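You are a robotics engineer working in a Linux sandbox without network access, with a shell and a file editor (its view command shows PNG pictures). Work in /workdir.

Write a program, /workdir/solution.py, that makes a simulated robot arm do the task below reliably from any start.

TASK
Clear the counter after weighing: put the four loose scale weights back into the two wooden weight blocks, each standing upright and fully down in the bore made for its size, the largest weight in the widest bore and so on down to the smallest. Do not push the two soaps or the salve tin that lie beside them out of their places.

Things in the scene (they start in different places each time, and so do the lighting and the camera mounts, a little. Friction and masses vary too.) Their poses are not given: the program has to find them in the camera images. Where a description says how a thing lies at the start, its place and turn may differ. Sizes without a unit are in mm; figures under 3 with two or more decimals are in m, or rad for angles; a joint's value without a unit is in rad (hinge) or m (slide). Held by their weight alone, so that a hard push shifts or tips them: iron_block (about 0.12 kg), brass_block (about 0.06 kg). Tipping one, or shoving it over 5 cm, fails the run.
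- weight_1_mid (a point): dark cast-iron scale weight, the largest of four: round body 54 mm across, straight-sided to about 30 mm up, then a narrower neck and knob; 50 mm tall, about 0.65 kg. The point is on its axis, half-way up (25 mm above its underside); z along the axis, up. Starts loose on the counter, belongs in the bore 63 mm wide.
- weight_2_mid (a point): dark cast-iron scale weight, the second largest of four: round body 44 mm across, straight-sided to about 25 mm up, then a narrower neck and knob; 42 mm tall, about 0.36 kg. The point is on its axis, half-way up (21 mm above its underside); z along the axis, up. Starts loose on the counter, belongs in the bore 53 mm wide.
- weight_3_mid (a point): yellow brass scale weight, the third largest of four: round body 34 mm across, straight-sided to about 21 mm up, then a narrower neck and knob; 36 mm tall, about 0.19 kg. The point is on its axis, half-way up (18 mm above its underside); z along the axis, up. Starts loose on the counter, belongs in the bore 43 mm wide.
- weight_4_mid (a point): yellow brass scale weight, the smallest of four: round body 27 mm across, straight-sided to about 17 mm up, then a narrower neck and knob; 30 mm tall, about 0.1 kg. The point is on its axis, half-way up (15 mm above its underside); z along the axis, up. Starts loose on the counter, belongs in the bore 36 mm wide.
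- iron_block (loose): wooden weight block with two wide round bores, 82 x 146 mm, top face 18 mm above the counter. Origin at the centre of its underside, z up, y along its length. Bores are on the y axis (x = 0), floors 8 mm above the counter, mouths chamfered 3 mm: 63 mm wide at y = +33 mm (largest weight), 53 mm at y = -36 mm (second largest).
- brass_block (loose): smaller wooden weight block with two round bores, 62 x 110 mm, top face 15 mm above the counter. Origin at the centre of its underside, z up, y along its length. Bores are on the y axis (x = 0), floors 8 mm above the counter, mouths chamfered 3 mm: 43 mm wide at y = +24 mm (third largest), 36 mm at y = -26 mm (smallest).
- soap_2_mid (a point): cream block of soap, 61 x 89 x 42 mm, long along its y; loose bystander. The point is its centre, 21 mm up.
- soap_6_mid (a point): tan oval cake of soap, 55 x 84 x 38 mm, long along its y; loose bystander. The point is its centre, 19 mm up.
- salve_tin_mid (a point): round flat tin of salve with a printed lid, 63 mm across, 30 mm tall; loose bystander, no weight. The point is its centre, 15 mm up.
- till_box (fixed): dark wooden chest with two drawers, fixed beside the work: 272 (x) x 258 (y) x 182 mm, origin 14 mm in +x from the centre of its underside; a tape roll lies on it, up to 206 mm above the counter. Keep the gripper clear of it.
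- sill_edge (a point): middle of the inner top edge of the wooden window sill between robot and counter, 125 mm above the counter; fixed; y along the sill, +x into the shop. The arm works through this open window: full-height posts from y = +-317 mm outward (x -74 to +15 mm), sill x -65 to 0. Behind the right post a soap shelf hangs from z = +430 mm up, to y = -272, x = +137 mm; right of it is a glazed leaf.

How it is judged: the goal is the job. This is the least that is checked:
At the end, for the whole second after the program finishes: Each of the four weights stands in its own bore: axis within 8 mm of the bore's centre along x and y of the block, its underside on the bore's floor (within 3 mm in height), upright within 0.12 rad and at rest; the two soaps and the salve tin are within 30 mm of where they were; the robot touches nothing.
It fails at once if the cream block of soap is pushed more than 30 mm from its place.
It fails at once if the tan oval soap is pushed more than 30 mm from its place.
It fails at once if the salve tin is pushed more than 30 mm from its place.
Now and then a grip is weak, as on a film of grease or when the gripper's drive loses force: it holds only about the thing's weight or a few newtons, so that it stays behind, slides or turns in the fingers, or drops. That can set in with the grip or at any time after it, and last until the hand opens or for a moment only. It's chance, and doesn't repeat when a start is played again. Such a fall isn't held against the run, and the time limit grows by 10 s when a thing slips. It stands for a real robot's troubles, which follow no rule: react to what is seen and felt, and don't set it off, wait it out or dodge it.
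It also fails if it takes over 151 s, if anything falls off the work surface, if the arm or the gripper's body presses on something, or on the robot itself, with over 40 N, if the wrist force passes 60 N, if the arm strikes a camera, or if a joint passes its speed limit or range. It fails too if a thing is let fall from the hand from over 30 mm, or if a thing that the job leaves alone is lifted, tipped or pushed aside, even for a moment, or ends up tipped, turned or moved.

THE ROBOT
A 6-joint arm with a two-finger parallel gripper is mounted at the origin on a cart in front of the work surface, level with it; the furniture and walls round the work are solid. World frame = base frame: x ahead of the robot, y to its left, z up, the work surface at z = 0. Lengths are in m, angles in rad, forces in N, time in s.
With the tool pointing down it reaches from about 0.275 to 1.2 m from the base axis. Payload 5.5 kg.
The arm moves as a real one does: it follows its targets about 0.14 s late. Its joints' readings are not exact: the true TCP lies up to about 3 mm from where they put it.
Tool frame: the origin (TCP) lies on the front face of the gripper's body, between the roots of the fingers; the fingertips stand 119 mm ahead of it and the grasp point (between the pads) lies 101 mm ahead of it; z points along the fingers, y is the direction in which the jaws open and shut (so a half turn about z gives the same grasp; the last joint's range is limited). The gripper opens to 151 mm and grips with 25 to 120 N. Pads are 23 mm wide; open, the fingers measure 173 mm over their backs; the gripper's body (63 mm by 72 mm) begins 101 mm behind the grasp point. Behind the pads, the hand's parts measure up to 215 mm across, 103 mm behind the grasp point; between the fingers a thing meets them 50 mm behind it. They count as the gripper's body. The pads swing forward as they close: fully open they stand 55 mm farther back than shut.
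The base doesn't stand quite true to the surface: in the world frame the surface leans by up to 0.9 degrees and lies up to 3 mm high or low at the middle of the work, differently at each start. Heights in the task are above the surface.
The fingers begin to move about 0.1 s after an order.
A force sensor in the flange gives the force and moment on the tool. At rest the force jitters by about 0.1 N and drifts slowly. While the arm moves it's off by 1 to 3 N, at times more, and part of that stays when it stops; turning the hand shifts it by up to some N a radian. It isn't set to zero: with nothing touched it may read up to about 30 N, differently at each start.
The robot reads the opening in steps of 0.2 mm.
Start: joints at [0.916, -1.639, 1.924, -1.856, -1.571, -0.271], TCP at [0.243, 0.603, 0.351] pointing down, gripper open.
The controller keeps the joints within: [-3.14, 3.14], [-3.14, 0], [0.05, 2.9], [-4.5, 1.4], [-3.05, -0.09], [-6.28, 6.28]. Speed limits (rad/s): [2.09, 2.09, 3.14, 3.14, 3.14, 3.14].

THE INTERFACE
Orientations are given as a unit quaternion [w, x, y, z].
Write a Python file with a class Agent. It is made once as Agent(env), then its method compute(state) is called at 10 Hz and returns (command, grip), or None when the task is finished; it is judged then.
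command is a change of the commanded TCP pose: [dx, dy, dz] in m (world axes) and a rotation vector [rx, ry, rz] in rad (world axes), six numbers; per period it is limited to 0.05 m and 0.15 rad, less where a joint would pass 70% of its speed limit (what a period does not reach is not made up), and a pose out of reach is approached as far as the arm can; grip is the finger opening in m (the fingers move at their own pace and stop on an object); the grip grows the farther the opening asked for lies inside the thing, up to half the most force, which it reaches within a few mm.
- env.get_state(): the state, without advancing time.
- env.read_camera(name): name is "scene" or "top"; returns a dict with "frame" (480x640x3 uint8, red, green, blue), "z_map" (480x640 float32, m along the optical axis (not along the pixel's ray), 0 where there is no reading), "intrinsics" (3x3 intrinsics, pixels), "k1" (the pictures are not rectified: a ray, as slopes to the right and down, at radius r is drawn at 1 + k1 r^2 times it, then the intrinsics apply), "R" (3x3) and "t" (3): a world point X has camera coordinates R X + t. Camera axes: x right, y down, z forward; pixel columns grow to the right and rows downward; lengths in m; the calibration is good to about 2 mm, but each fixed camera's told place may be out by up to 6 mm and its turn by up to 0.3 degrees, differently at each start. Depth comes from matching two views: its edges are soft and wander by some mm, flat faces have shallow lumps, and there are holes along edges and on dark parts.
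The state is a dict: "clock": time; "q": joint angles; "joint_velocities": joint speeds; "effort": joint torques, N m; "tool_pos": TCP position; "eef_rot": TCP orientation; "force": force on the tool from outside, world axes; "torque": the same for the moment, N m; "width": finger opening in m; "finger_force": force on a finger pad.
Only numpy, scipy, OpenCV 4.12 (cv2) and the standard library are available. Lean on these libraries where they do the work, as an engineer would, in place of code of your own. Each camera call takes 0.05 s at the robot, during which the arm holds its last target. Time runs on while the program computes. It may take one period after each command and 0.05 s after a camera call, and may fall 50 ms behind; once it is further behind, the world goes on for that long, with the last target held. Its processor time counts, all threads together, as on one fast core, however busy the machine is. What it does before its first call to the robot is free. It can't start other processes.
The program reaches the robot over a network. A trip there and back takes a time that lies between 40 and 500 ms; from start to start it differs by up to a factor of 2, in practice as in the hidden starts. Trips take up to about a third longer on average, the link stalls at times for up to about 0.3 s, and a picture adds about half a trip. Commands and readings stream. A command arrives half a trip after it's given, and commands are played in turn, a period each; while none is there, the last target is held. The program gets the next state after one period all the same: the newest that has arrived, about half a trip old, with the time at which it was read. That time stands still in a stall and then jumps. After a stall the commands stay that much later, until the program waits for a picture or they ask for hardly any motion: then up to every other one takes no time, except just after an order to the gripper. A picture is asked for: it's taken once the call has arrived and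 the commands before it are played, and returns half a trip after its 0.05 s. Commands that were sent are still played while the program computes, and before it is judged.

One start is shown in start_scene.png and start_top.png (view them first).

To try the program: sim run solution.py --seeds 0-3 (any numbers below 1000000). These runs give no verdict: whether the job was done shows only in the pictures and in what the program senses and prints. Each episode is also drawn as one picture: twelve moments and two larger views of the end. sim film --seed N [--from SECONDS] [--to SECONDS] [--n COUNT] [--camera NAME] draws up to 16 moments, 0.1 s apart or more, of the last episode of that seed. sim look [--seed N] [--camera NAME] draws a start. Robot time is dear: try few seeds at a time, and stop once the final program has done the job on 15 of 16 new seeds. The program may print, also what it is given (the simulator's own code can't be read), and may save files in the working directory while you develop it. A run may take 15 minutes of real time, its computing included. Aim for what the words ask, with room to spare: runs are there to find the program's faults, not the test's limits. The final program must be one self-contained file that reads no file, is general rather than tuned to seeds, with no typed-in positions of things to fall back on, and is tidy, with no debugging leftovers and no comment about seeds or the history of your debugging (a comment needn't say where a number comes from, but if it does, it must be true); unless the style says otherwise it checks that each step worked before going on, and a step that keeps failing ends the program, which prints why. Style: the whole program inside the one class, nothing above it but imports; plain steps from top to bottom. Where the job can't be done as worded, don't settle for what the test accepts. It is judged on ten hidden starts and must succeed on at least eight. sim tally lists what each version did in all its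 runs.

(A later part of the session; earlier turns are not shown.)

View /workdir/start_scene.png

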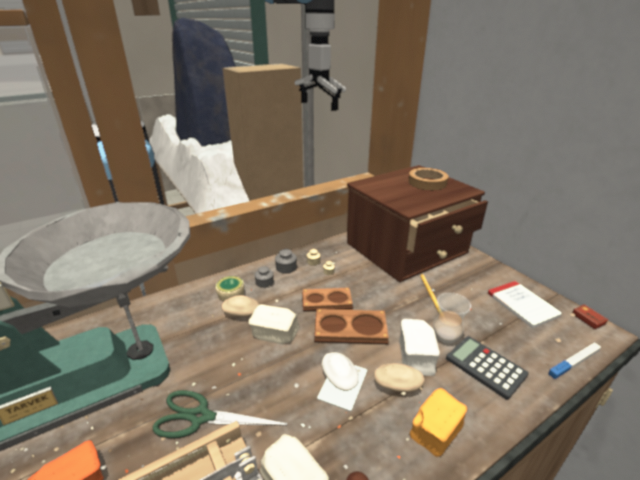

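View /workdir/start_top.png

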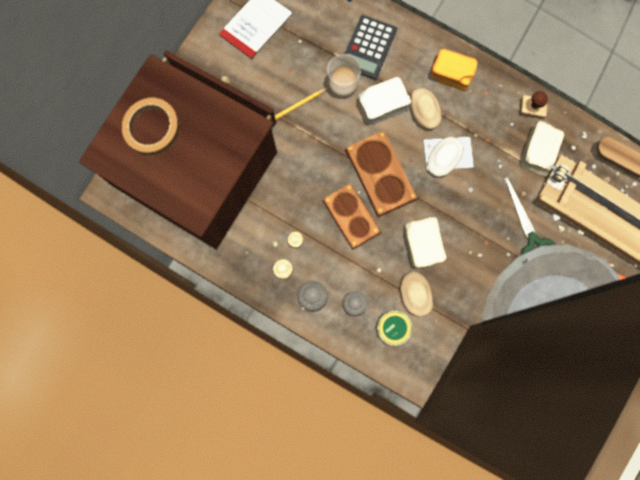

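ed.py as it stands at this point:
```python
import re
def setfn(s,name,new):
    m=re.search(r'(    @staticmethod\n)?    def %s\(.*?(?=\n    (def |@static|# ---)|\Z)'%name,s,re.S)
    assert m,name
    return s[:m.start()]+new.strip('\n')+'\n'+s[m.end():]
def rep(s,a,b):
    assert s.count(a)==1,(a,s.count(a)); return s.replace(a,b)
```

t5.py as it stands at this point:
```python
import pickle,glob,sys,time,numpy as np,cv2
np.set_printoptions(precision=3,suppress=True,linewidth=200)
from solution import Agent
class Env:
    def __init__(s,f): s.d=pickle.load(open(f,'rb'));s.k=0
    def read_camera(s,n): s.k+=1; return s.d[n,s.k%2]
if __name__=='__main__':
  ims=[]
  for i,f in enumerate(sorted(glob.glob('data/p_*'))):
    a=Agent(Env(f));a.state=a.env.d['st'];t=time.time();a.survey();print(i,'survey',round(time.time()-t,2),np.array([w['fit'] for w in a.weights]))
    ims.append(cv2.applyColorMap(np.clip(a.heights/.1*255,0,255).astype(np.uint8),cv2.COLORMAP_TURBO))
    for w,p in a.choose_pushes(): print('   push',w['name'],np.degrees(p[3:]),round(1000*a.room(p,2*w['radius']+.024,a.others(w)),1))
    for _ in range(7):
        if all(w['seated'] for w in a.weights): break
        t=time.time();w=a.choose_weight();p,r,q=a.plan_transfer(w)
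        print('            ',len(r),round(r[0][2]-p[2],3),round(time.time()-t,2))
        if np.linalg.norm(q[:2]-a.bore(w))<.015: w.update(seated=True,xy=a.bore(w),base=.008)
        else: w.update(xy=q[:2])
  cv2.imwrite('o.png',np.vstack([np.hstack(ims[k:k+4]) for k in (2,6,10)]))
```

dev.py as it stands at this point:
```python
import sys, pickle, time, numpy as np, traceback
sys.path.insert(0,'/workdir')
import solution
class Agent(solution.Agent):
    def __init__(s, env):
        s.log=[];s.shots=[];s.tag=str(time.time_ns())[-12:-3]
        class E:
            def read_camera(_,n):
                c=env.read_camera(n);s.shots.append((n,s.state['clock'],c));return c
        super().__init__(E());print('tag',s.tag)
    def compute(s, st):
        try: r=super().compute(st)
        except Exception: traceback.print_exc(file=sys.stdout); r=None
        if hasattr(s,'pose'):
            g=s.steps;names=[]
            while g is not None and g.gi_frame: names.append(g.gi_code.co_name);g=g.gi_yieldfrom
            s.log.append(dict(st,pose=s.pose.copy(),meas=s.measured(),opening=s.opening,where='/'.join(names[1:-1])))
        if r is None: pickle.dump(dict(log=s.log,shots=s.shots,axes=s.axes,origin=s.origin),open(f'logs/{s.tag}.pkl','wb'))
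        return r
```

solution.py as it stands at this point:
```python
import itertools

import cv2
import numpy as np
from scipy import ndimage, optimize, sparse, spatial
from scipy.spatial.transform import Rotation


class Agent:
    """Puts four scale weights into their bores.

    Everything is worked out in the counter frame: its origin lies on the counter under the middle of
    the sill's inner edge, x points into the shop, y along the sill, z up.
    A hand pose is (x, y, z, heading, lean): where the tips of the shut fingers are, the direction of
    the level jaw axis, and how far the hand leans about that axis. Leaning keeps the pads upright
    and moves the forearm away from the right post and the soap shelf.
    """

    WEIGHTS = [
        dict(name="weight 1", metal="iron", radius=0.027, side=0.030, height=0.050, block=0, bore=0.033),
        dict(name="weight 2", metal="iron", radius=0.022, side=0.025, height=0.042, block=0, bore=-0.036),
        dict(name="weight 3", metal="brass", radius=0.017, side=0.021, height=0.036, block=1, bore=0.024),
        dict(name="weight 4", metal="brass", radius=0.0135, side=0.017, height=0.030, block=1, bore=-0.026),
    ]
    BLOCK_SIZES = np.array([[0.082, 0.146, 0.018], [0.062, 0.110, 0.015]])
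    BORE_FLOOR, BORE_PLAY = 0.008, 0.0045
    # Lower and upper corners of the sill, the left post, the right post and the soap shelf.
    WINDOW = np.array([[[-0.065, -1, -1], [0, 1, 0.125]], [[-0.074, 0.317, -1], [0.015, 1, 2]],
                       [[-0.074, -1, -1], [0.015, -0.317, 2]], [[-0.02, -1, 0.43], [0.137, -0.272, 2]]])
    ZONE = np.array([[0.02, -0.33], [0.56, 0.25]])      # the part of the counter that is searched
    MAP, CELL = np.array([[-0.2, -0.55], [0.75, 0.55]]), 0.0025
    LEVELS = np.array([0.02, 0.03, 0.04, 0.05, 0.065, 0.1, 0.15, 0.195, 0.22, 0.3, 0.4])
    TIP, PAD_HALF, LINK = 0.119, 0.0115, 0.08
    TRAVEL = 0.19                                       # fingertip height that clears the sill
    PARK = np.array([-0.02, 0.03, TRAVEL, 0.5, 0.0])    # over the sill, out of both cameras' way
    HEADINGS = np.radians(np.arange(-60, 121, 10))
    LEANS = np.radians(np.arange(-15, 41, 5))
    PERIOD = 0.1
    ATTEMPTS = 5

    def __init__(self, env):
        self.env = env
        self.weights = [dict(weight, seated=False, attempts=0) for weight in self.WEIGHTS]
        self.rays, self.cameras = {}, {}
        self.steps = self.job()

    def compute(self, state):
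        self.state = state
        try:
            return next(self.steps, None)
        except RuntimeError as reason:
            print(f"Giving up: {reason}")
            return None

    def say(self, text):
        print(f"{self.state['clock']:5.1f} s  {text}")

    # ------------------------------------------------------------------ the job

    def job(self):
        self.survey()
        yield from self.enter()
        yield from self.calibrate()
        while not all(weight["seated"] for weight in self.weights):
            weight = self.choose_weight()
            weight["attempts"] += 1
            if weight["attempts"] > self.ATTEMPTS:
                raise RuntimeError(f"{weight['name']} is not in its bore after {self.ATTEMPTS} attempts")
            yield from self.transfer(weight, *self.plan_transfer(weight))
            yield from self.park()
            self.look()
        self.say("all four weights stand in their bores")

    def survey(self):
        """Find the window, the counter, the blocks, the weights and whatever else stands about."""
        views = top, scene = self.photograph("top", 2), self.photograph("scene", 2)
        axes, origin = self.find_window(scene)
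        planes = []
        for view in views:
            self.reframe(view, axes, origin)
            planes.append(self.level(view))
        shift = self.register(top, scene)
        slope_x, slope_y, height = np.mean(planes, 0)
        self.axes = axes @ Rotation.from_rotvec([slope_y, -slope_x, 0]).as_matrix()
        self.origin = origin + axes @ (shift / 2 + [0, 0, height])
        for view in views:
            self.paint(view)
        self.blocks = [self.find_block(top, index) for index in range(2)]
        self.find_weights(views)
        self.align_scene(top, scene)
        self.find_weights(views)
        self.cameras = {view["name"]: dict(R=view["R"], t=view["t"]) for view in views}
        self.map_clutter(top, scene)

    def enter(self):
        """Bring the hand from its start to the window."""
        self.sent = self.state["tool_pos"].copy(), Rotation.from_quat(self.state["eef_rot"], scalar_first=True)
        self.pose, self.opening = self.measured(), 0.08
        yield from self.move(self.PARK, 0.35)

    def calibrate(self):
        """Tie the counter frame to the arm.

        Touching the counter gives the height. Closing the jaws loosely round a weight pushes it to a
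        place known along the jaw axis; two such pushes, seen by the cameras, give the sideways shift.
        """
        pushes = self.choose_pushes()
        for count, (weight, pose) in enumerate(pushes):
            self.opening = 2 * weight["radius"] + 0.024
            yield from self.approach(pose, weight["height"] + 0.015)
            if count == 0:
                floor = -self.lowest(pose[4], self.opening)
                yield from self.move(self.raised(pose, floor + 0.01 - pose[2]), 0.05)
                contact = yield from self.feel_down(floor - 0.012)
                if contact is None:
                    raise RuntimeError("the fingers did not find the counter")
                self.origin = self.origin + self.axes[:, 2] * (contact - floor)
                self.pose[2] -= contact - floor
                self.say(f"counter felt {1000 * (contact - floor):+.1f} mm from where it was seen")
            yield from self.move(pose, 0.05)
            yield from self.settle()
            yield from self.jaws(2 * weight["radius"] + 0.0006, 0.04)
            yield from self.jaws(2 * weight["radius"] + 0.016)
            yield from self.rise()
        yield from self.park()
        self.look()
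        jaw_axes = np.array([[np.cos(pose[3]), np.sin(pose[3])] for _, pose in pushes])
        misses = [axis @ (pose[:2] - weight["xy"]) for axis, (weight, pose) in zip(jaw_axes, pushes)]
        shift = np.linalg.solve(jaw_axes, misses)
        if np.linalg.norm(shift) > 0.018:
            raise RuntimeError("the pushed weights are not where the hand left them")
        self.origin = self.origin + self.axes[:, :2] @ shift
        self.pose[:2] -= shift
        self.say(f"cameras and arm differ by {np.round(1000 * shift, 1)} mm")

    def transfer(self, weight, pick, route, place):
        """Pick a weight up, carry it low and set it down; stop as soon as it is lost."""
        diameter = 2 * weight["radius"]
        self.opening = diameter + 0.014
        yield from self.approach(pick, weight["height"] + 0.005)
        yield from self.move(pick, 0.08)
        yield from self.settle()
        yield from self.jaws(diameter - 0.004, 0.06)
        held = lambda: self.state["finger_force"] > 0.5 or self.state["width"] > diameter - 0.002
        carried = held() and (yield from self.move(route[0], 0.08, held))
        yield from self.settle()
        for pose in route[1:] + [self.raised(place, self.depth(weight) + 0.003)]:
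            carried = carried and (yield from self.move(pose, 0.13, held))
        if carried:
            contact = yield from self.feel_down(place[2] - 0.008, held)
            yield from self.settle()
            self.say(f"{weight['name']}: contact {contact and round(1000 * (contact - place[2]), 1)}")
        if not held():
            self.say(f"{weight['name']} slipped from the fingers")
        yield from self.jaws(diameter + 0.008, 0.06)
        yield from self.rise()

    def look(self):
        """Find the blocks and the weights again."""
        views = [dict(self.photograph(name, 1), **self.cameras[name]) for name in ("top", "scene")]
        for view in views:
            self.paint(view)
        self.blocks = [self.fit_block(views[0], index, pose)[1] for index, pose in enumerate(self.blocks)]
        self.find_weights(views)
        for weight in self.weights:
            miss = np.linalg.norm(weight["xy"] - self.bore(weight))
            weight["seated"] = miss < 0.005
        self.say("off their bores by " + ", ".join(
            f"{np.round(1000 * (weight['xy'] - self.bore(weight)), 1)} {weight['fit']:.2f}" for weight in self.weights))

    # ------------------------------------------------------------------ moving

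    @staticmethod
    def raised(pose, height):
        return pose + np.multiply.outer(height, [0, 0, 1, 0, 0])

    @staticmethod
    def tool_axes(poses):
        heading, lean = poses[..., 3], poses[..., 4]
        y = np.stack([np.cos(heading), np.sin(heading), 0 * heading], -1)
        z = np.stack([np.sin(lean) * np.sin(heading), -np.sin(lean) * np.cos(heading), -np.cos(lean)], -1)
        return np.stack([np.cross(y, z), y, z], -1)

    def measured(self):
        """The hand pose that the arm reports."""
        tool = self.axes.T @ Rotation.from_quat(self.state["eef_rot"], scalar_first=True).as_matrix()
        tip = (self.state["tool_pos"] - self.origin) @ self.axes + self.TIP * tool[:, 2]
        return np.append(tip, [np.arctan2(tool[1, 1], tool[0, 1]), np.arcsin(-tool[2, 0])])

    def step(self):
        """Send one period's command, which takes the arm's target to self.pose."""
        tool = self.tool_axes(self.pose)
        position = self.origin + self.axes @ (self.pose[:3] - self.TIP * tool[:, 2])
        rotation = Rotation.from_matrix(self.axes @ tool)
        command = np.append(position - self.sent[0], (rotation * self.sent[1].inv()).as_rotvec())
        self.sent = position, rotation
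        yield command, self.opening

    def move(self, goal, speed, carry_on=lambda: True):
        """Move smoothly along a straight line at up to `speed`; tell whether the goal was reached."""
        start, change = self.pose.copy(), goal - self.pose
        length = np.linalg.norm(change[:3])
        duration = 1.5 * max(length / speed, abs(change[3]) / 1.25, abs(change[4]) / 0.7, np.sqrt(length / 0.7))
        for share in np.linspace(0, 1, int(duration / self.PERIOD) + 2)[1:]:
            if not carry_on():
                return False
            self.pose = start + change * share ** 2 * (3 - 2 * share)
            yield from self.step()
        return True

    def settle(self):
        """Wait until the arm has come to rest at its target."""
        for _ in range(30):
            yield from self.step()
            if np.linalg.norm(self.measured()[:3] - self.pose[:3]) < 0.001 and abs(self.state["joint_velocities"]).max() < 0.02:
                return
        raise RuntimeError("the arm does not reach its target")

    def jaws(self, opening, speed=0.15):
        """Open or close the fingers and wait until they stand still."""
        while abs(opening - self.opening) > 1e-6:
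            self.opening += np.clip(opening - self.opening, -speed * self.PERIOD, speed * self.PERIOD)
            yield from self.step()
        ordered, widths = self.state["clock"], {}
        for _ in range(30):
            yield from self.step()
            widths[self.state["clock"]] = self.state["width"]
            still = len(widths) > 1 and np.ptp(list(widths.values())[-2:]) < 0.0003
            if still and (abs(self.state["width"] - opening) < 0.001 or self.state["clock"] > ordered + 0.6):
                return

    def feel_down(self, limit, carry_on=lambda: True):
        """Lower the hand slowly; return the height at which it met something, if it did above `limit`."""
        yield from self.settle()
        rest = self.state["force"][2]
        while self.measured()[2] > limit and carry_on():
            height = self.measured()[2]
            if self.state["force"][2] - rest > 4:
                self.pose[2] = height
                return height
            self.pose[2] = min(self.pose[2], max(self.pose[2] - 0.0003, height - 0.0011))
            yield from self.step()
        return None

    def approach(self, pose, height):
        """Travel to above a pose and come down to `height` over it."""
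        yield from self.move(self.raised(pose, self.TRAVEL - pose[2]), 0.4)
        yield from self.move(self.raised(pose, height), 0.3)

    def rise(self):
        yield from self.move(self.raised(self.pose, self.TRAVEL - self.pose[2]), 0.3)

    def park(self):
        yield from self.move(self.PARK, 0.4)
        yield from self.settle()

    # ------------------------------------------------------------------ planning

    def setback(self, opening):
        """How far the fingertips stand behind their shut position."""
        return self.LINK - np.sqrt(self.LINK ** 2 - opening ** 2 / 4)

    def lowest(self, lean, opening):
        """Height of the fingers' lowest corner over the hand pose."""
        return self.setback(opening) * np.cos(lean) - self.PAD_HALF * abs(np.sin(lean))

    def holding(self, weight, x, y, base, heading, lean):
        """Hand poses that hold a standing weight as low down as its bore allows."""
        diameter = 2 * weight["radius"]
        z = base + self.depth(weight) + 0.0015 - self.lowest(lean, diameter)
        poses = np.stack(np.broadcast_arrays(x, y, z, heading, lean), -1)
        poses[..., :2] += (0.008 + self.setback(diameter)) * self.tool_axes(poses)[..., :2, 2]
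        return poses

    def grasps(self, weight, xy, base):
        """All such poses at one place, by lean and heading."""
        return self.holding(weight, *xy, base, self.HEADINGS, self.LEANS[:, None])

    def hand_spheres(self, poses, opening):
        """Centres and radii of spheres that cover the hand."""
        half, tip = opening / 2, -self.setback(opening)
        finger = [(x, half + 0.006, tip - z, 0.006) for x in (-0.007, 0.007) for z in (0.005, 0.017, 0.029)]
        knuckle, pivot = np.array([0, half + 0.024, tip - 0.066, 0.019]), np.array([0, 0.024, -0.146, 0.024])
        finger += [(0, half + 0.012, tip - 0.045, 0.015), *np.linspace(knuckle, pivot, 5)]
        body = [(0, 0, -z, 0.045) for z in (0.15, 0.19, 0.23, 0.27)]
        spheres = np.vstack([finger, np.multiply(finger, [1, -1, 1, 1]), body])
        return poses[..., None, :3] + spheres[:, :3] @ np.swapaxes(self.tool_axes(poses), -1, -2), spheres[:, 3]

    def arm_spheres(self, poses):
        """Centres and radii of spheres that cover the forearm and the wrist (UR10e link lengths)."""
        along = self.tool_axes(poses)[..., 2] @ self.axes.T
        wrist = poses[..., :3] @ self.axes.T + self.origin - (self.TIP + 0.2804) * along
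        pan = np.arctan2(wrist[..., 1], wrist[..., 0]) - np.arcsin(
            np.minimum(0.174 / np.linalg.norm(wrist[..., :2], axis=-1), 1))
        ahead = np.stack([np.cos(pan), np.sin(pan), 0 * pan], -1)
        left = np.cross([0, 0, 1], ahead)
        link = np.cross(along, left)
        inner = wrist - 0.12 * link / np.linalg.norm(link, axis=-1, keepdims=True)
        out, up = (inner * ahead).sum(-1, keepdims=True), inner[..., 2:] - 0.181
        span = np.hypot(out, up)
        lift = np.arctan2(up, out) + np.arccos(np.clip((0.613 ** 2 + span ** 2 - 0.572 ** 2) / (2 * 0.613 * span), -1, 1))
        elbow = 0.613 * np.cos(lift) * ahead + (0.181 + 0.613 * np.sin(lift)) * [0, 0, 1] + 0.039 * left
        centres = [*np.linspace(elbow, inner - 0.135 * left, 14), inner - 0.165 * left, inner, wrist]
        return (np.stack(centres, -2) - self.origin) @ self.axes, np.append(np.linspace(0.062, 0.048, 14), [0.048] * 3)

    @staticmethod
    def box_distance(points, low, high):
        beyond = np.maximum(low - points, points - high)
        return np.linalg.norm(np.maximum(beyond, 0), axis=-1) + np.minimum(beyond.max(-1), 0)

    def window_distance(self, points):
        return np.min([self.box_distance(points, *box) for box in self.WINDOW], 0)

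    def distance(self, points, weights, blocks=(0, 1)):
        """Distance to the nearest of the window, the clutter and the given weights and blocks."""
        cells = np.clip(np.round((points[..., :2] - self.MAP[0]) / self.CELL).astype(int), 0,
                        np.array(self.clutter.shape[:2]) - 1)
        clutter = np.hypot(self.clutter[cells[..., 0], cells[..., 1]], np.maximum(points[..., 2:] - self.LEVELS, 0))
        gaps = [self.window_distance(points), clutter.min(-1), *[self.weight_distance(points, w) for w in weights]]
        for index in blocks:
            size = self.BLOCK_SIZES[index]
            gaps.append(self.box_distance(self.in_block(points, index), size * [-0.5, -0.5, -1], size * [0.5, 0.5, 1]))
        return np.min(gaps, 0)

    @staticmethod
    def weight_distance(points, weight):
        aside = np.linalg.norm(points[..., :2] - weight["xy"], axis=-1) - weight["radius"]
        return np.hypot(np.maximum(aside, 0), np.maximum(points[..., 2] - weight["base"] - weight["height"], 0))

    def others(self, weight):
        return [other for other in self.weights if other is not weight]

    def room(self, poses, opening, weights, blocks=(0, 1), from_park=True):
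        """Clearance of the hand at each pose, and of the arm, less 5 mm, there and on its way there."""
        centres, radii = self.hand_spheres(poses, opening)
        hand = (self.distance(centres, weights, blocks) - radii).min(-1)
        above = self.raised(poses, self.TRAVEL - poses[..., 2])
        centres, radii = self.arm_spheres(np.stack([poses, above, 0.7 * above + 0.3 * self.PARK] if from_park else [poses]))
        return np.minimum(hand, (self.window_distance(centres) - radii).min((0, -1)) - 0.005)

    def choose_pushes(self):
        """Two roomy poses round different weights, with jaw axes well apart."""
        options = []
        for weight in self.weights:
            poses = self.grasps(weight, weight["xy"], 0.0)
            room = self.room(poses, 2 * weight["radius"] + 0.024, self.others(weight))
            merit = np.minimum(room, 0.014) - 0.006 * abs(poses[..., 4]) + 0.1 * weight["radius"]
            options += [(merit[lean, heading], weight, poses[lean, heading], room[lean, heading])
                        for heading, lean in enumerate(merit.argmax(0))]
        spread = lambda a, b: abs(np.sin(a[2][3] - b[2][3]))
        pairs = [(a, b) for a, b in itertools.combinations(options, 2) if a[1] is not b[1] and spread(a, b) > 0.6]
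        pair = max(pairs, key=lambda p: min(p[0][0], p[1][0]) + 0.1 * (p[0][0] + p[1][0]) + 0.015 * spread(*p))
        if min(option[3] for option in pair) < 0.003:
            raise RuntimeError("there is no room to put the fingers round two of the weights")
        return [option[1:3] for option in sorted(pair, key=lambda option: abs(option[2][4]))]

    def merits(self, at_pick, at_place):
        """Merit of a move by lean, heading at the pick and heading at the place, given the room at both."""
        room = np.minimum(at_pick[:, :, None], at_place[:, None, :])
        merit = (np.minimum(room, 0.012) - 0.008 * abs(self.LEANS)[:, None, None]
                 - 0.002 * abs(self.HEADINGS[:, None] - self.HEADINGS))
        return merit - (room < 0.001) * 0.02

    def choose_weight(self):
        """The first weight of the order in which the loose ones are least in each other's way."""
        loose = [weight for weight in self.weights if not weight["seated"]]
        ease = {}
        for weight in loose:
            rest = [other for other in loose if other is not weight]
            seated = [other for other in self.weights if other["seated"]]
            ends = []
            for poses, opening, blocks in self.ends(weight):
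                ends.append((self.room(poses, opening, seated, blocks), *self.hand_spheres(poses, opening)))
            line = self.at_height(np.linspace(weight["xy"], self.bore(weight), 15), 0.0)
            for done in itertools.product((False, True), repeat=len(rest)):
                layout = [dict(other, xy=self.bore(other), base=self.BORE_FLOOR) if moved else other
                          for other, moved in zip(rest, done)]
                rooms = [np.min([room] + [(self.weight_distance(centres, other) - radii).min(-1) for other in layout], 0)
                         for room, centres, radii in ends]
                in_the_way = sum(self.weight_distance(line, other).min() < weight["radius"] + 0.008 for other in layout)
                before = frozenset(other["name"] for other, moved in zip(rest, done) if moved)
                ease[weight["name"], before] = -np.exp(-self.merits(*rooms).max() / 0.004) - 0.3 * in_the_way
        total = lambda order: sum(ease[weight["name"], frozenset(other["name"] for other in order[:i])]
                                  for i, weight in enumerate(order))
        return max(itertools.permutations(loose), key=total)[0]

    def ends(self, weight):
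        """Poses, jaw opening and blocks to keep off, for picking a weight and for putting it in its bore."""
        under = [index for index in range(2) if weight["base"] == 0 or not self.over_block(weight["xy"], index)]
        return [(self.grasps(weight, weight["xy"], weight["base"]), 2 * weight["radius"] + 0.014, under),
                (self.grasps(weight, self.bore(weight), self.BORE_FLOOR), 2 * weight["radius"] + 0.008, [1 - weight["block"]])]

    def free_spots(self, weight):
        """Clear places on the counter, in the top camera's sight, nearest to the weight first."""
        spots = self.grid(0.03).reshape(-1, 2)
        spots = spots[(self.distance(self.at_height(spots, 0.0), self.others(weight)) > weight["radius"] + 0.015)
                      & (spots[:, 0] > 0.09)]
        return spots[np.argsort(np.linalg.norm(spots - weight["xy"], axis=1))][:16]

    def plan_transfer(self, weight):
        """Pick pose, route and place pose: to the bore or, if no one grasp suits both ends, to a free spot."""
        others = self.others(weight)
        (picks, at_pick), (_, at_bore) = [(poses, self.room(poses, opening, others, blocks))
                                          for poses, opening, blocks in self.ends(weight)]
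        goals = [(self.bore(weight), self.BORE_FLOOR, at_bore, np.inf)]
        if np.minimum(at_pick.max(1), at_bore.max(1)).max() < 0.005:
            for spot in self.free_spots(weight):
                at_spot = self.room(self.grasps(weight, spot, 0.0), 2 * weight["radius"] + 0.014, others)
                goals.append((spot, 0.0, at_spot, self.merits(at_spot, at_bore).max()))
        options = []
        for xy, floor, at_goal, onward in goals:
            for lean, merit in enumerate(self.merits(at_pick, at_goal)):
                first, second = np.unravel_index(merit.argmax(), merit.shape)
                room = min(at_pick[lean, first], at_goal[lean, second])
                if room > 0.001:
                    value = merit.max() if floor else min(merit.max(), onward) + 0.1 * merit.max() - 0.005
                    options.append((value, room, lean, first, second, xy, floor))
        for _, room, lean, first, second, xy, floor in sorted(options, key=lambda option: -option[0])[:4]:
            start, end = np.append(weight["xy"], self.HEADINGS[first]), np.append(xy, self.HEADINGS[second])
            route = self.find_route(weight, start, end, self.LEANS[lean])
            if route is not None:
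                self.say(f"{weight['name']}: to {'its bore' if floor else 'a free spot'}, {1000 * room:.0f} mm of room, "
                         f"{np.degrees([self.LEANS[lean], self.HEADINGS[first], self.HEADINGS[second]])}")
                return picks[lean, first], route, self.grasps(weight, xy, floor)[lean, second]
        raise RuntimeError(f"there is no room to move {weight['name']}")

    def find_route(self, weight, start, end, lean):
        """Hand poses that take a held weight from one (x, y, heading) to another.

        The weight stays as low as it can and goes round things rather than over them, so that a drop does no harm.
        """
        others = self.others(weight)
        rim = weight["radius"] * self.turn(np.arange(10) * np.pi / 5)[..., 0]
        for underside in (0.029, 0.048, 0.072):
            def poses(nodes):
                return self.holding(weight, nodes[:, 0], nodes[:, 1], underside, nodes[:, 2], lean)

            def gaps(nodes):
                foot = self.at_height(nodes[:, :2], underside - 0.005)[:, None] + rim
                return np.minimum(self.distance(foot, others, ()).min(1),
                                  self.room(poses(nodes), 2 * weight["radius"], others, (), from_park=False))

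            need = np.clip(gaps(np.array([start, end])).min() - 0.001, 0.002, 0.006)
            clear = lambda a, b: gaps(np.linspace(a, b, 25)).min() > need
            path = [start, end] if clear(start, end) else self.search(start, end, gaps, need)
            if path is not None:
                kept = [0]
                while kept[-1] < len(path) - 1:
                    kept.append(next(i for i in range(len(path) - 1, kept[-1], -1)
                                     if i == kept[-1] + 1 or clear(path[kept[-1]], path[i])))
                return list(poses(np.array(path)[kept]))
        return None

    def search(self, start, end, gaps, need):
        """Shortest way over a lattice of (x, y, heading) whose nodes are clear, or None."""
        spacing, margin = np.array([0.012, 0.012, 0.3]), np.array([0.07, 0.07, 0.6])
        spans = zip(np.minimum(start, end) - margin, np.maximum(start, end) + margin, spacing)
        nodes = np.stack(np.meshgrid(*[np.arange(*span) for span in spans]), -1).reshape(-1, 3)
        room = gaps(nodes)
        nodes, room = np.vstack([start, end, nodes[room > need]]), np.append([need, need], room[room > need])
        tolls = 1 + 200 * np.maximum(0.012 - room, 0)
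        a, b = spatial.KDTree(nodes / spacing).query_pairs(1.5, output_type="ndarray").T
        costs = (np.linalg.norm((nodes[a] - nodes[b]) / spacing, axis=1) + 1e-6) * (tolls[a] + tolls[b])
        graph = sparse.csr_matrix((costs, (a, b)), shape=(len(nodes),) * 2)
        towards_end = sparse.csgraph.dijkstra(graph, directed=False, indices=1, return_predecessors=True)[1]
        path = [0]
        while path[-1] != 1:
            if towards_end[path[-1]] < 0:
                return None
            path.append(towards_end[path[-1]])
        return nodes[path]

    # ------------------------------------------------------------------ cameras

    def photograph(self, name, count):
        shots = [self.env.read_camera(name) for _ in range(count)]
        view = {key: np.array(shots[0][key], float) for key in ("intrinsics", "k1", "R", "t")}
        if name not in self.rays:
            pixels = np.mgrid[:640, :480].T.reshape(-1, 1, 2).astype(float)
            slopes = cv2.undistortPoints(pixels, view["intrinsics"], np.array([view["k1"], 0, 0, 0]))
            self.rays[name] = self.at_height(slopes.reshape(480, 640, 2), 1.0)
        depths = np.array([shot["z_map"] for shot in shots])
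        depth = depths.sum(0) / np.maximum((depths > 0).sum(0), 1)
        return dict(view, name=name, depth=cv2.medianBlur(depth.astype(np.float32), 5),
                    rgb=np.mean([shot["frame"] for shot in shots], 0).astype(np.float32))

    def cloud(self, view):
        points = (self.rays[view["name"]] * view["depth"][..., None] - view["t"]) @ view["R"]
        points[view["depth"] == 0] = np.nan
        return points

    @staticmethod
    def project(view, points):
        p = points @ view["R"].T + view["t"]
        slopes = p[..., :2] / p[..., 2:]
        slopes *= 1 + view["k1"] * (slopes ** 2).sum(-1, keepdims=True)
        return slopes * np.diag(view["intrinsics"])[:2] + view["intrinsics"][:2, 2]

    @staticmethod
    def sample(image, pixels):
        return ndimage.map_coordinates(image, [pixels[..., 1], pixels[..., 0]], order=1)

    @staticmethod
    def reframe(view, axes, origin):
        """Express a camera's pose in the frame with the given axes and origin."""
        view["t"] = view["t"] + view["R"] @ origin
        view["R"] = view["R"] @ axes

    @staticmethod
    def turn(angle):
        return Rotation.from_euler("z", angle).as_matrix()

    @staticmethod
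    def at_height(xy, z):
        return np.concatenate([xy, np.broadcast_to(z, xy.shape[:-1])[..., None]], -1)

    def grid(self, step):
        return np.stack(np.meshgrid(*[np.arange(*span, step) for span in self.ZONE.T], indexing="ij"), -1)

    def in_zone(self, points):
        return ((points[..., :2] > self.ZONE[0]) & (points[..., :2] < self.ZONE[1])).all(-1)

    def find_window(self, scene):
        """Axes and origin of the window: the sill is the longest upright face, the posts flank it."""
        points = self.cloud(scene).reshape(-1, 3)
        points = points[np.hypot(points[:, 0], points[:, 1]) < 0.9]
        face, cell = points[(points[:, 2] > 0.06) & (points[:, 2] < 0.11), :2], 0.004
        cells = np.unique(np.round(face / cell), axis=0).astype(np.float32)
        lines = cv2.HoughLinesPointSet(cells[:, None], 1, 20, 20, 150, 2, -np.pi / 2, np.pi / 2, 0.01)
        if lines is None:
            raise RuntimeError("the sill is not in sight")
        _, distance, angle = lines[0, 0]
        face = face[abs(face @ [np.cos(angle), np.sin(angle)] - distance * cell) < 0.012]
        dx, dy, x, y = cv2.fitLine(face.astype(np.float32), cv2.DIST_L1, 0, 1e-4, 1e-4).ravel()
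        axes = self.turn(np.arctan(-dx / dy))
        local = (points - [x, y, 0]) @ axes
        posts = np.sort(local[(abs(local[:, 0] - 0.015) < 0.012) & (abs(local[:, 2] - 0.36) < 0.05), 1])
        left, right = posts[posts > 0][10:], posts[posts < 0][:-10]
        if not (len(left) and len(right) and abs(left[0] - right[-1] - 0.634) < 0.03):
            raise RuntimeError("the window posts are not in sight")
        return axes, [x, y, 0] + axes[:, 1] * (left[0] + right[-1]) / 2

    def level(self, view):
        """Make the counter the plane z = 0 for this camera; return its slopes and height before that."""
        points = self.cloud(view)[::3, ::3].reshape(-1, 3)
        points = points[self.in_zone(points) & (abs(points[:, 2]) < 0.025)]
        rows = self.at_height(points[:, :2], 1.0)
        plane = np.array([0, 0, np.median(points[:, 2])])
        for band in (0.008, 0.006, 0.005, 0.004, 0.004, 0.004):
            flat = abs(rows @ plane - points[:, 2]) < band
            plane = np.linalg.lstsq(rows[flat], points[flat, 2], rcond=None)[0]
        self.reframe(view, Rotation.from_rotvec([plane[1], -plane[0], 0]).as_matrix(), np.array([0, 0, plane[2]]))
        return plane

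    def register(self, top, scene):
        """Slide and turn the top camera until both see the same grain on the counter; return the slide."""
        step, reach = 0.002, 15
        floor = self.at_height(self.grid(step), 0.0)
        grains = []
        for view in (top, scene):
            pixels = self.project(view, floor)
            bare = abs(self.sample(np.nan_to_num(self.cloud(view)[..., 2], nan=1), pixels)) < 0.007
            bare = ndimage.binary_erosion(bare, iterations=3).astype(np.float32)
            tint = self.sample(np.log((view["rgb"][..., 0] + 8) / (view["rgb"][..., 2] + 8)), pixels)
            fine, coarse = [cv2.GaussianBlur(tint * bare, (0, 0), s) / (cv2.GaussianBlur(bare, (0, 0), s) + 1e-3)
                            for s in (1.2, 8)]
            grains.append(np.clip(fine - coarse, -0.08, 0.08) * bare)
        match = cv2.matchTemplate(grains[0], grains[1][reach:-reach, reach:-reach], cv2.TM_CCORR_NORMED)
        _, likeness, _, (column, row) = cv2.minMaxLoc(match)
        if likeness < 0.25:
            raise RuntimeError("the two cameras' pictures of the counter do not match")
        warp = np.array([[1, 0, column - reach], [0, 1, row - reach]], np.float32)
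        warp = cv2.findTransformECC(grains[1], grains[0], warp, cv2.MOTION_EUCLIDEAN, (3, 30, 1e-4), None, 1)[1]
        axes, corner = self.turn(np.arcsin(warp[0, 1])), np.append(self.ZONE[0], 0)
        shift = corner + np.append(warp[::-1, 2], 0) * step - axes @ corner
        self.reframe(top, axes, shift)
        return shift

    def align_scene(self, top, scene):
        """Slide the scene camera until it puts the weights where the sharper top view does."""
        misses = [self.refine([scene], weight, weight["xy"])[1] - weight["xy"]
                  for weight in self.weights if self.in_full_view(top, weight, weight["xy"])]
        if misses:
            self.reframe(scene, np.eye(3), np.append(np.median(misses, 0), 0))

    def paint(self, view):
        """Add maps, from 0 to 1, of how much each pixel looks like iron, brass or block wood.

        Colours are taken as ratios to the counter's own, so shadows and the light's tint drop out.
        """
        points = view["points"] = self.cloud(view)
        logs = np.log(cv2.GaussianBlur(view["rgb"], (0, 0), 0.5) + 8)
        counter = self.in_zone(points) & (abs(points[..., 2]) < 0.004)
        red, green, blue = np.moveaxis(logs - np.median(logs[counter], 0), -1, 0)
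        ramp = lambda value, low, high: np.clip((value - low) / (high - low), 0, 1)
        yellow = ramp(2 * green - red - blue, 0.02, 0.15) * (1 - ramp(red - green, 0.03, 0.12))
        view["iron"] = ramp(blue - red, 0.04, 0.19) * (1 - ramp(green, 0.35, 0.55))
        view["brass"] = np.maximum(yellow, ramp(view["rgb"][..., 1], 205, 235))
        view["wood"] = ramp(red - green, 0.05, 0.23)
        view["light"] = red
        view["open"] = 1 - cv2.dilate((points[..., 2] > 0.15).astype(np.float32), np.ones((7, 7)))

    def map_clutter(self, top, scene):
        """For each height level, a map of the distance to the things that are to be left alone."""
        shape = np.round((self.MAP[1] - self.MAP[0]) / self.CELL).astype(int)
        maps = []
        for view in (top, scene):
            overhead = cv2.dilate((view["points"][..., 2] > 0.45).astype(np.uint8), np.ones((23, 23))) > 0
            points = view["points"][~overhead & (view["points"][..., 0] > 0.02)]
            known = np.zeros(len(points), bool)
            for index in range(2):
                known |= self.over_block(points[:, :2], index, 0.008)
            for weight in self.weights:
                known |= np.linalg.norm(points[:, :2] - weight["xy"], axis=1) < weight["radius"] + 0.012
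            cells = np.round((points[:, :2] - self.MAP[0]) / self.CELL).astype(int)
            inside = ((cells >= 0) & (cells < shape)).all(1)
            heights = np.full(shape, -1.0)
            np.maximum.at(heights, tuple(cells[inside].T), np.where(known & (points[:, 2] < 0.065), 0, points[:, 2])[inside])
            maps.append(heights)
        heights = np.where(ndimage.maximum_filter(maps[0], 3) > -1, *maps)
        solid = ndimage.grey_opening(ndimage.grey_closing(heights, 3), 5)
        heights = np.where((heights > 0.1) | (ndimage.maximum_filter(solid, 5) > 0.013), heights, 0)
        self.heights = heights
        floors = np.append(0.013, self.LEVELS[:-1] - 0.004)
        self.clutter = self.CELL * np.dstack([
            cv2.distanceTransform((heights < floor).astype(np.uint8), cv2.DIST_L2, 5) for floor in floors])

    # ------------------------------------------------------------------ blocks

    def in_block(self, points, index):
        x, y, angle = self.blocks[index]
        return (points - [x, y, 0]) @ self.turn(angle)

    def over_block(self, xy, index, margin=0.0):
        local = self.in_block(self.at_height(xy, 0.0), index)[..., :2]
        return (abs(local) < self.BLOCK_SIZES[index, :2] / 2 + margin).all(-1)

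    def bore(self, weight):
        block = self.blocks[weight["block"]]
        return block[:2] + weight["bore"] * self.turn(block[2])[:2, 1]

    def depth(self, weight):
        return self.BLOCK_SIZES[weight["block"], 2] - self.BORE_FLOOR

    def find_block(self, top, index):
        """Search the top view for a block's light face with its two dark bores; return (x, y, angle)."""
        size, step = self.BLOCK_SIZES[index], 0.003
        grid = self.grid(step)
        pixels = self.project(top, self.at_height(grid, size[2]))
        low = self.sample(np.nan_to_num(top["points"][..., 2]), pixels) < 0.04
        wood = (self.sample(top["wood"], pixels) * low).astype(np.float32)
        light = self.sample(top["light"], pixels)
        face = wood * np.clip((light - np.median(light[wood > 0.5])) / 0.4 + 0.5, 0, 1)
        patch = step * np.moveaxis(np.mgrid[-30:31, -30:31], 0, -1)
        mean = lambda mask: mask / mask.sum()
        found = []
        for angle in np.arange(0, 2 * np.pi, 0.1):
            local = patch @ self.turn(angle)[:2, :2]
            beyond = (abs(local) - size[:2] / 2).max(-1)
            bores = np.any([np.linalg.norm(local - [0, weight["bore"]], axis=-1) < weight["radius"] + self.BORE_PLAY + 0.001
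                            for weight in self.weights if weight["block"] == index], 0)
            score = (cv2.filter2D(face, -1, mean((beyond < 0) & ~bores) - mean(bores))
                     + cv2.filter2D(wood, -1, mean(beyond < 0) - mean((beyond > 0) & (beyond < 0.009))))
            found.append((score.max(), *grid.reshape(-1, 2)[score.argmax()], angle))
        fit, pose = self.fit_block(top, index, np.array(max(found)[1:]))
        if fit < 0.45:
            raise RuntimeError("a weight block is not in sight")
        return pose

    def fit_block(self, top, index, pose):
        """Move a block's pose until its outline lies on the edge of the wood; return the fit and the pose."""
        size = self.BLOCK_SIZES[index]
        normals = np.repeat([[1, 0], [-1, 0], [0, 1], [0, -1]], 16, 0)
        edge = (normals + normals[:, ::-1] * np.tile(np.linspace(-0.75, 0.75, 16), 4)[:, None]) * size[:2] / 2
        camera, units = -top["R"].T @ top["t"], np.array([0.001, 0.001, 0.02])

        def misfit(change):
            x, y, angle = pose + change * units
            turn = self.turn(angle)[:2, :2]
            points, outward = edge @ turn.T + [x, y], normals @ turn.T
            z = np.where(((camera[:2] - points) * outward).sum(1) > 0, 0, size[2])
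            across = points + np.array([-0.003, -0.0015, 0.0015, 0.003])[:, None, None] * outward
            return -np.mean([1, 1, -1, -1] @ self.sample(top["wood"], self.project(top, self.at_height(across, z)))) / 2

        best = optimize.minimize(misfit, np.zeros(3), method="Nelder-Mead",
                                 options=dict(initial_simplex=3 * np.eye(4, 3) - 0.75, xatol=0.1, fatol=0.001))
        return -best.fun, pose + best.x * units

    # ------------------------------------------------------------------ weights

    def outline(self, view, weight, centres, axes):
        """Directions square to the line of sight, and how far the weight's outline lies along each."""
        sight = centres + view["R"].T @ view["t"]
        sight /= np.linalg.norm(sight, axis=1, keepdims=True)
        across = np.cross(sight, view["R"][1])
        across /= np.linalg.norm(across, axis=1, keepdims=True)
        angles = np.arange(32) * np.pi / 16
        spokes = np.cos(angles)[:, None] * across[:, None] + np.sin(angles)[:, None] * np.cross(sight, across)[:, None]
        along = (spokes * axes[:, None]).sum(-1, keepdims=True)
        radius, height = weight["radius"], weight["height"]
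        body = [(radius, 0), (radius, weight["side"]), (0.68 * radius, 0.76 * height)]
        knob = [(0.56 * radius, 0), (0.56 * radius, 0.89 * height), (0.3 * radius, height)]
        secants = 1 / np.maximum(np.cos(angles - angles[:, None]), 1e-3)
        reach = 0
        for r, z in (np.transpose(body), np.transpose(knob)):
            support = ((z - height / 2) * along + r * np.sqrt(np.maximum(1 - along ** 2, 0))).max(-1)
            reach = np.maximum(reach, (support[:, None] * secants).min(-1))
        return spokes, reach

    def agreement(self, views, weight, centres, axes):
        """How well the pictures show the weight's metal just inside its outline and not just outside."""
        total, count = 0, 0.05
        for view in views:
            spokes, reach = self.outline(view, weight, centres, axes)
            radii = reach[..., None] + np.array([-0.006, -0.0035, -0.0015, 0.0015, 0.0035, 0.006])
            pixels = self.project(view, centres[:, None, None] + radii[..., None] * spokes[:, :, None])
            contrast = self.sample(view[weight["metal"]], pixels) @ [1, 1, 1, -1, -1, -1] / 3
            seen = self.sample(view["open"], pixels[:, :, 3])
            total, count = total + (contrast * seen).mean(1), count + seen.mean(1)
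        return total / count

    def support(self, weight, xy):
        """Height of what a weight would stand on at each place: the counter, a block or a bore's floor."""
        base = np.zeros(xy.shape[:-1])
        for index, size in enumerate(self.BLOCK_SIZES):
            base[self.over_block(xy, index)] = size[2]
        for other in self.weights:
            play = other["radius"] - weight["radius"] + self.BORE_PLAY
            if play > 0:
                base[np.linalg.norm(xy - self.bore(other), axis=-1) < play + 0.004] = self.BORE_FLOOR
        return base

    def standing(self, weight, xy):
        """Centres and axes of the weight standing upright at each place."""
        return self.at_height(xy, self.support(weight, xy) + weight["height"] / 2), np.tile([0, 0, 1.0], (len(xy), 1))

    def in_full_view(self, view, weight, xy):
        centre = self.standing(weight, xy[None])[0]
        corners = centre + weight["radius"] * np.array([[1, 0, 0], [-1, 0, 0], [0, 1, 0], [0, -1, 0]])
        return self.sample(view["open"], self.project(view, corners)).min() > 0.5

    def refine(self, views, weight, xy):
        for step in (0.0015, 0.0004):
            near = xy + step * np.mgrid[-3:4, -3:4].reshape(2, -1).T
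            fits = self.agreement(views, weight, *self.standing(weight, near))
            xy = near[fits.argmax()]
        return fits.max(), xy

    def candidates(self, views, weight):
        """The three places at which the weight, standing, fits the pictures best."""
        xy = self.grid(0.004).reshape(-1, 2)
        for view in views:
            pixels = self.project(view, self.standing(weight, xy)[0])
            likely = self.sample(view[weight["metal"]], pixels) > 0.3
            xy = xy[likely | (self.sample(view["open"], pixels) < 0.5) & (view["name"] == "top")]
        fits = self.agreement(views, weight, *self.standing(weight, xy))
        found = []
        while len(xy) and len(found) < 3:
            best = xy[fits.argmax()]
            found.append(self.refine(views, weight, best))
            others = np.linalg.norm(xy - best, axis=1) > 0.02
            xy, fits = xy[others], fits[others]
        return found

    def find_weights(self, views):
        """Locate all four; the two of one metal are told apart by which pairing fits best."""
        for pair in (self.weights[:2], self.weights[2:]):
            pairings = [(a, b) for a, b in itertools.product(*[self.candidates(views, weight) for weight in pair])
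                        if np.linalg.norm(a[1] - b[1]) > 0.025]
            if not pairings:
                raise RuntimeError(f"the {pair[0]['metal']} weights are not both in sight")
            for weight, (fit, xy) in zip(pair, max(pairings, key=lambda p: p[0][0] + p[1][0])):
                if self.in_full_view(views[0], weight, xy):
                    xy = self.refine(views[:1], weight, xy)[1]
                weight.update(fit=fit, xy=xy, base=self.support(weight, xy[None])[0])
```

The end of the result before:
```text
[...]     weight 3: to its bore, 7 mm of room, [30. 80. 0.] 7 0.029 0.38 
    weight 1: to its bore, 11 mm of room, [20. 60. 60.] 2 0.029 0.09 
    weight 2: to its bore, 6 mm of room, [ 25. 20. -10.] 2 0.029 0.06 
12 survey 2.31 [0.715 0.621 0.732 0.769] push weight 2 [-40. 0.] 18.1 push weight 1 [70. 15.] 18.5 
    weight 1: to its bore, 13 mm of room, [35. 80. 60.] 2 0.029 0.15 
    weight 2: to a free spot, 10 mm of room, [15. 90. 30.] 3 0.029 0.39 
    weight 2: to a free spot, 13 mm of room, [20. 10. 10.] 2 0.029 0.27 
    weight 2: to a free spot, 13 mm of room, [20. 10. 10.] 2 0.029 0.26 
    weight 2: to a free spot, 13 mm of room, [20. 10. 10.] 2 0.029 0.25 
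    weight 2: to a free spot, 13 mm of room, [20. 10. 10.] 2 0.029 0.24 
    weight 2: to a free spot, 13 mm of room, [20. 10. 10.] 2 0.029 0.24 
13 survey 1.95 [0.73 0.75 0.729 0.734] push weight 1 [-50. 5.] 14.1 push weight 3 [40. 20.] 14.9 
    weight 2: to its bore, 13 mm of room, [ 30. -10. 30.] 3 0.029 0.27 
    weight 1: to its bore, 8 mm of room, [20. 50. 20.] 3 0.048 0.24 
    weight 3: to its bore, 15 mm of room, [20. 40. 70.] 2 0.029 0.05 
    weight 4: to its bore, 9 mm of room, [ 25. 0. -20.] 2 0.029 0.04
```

```bash
cd /workdir; cat > e5.py <<'E'
from ed import *
s=open('solution.py').read()
s=rep(s,'''                ease[weight["name"], before] = -np.exp(-self.merits(*rooms).max() / 0.004) - 0.3 * in_the_way
''','''                regrasped = min(self.merits(room, room).max() for room in rooms) - 0.005
                merit = max(self.merits(*rooms).max(), regrasped)
                ease[weight["name"], before] = -np.exp(-merit / 0.004) - 0.4 * in_the_way
''')
s=rep(s,"if room > 0.001:","if room > 0.001 and onward > -0.01:")
s=rep(s,"gaps(np.linspace(a, b, 25)).min() > need","gaps(np.linspace(a, b, 25)).min() > 0.8 * need")
open('solution.py','w').write(s)
E
python3 e5.py; OMP_NUM_THREADS=1 timeout 300 python3 t5.py | paste -s -d' ' | sed 's/ \+/ /g; s/\([0-9]* survey\)/\n\1/g; s/0.0 s/\n   /g' | tail -22;  timeout 1500 sim run dev.py --seeds 0-2
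```

```text
    weight 2: to its bore, 13 mm of room, [ 25. -10. -10.] 2 0.029 0.04 
10 survey 2.1 [0.704 0.645 0.724 0.774] push weight 3 [70. 5.] 15.0 push weight 1 [-20. 10.] 15.2 
    weight 1: to its bore, 2 mm of room, [ 20. -20. -10.] 3 0.029 0.37 
    weight 3: to its bore, 10 mm of room, [10. 40. 30.] 2 0.029 0.09 
    weight 4: to its bore, 11 mm of room, [ 20. 10. -10.] 2 0.029 0.06 
    weight 2: to its bore, 6 mm of room, [25. 0. 0.] 2 0.029 0.04 
11 survey 1.74 [0.712 0.726 0.743 0.72 ] push weight 4 [-40. 5.] 14.7 push weight 1 [50. 10.] 14.3 
    weight 4: to its bore, 11 mm of room, [30. 80. 50.] 2 0.029 0.14 
    weight 3: to its bore, 7 mm of room, [30. 80. 0.] 6 0.029 0.3 
    weight 1: to its bore, 11 mm of room, [20. 60. 60.] 2 0.029 0.08 
    weight 2: to its bore, 6 mm of room, [ 25. 20. -10.] 2 0.029 0.05 
12 survey 2.76 [0.715 0.621 0.732 0.769] push weight 2 [-40. 0.] 18.1 push weight 1 [70. 15.] 18.5 
    weight 2: to a free spot, 3 mm of room, [10. 40. 50.] 3 0.029 0.39 
    weight 2: to its bore, 7 mm of room, [ 35. 100. 50.] 2 0.029 0.15 
    weight 1: to its bore, 10 mm of room, [30. 70. 30.] 2 0.029 0.09 
    weight 4: to its bore, 14 mm of room, [30. 30. 30.] 2 0.029 0.07 
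    weight 3: to its bore, 12 mm of room, [ 25. -10. -10.] 2 0.029 0.05 
13 survey 2.18 [0.73 0.75 0.729 0.734] push weight 1 [-50. 5.] 14.1 push weight 3 [40. 20.] 14.9 
    weight 2: to its bore, 13 mm of room, [ 30. -10. 30.] 3 0.029 0.3 
    weight 1: to its bore, 8 mm of room, [20. 50. 20.] 3 0.048 0.28 
    weight 3: to its bore, 15 mm of room, [20. 40. 70.] 2 0.029 0.07 
    weight 4: to its bore, 9 mm of room, [ 25. 0. -20.] 2 0.029 0.04
seed 0: ran (81.44 s, 3.4 s of it while the program computed)
  peaks (forces smoothed over 0.04 s; joint_speed as a share of its limit): {'wrist_N': 19.58, 'joint_speed': 0.42}
  printed:
    tag 550880221
     14.1 s  counter felt -5.7 mm from where it was seen
     26.2 s  off their bores by [-160.1   49.3] 0.68, [-82.7 -13.3] 0.66, [-267.2  -27.3] 0.61, [-174.9 -113. ] 0.73
     26.2 s  cameras and arm differ by [-0.4 -0.9] mm
     26.2 s  weight 4: to its bore, 12 mm of room, [25. 20. 20.]
     38.0 s  weight 4: contact 1.8
     41.0 s  off their bores by [-160.2   49.2] 0.67, [-82.9 -13.3] 0.66, [-267.6  -27.3] 0.62, [0.8 0.1] 0.78
     41.0 s  weight 3: to its bore, 9 mm of room, [ 30. -30. -20.]
     53.5 s  weight 3: contact 2.3
     56.7 s  off their bores by [-160.2   49.2] 0.68, [-82.8 -13.3] 0.66, [-0.2  0.1] 0.76, [ 0.6 -0.2] 0.77
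     56.7 s  weight 2: to its bore, 12 mm of room, [25. 70. 70.]
     68.3 s  weight 2: contact 1.0
     71.3 s  off their bores by [-160.1   49.2] 0.68, [0.5 0.8] 0.57, [-0.1 -0.1] 0.77, [ 0.7 -0.3] 0.78
     71.3 s  weight 1: to its bore, 12 mm of room, [15. 90. 10.]
    Giving up: the arm does not reach its target
seed 1: ran (108.14 s, 5.2 s of it while the program computed)
  peaks (forces smoothed over 0.04 s; joint_speed as a share of its limit): {'wrist_N': 20.9, 'joint_speed': 0.44}
  printed:
    tag 551079993
     10.0 s  counter felt +4.5 mm from where it was seen
     21.8 s  off their bores by [-254.3   39.9] 0.71, [-157.2  145.4] 0.75, [ -41.2 -168.2] 0.77, [-100.3  -89.1] 0.75
     21.8 s  cameras and arm differ by [ 3.6 -4.2] mm
     21.8 s  weight 2: to a free spot, 8 mm of room, [  5. -30.  20.]
     33.9 s  weight 2: contact 0.6
     36.5 s  off their bores by [-254.7   40.2] 0.71, [-138.9  112.2] 0.75, [ -41.2 -168.6] 0.78, [-100.2  -89.2] 0.75
     36.5 s  weight 2: to its bore, 13 mm of room, [35. 70. 50.]
     49.8 s  weight 2: contact 0.9
     53.1 s  off their bores by [-254.3   39.8] 0.72, [1.  0.2] 0.66, [ -41.2 -168.6] 0.77, [-100.3  -89.1] 0.75
     53.1 s  weight 1: to its bore, 13 mm of room, [ 25. -60.  20.]
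     66.7 s  weight 1: contact 2.6
     70.0 s  off their bores by [-0.1  0.5] 0.65, [1.  0.2] 0.66, [ -41.2 -168.6] 0.77, [-100.4  -89. ] 0.75
     70.0 s  weight 3: to its bore, 19 mm of room, [35. 50. 70.]
     75.5 s  weight 3 slipped from the fingers
     78.5 s  off their bores by [-0.4  0.3] 0.65, [1.  0.3] 0.66, [ -41.2 -167.9] 0.78, [-100.3  -89.1] 0.75
     78.5 s  weight 3: to its bore, 19 mm of room, [35. 50. 70.]
     90.3 s  weight 3: contact 0.6
     93.5 s  off their bores by [-0.4  0.5] 0.65, [1.  0.2] 0.67, [0.4 1.6] 0.81, [-100.4  -89.4] 0.74
     93.5 s  weight 4: to its bore, 12 mm of room, [ 20.  10. -10.]
    102.9 s  weight 4: contact 4.0
    105.7 s  off their bores by [-0.   0.9] 0.65, [0.9 0.2] 0.66, [0.7 1.6] 0.80, [0.7 1.2] 0.80
    105.7 s  all four weights stand in their bores
seed 2: ran (96.39 s, 4.98 s of it while the program computed)
  peaks (forces smoothed over 0.04 s; joint_speed as a share of its limit): {'wrist_N': 25.97, 'joint_speed': 0.44}
  printed:
    tag 551212177
     11.6 s  counter felt +2.6 mm from where it was seen
     23.2 s  off their bores by [-178.3    6.9] 0.71, [-56.4 -75.1] 0.68, [-197.1   12.6] 0.73, [-189.1  -25. ] 0.75
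     23.2 s  cameras and arm differ by [ 0.9 -5.8] mm
     23.2 s  weight 4: to its bore, 12 mm of room, [20. 70. 50.]
     35.1 s  weight 4: contact 0.7
     38.5 s  off their bores by [-178.3    6.5] 0.70, [-56.1 -75. ] 0.68, [-196.8   12.5] 0.73, [1.8 0.5] 0.81
     38.5 s  weight 2: to its bore, 14 mm of room, [20. 10. 10.]
     50.6 s  weight 2: contact 0.4
     53.4 s  off their bores by [-178.2    6.9] 0.70, [-0.4  1.4] 0.68, [-197.5   12.1] 0.73, [1.9 0.5] 0.80
     53.4 s  weight 3: to its bore, 12 mm of room, [ 20.  60. -10.]
     66.0 s  weight 3: contact 0.5
     69.4 s  off their bores by [-177.9    7. ] 0.70, [-0.3  1.4] 0.66, [1.4 0.6] 0.79, [1.8 0.5] 0.80
     69.4 s  weight 1: to its bore, 13 mm of room, [ 10. -10. -10.]
     75.3 s  weight 1 slipped from the fingers
     78.1 s  off their bores by [-174.    10.3] 0.72, [-0.4  1.4] 0.66, [1.4 0.5] 0.79, [1.9 0. ] 0.80
     78.1 s  weight 1: to its bore, 13 mm of room, [ 10. -10. -10.]
     90.8 s  weight 1: contact 1.2
     93.9 s  off their bores by [-0.7 -0.7] 0.66, [-0.   1.4] 0.65, [1.4 0.5] 0.78, [1.9 0.1] 0.80
     93.9 s  all four weights stand in their bores
seed 0 drawn, picture: /workdir/pics/film_20_0.png
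seed 1 drawn, picture: /workdir/pics/film_20_1.png
seed 2 drawn, picture: /workdir/pics/film_20_2.png
3 run
```

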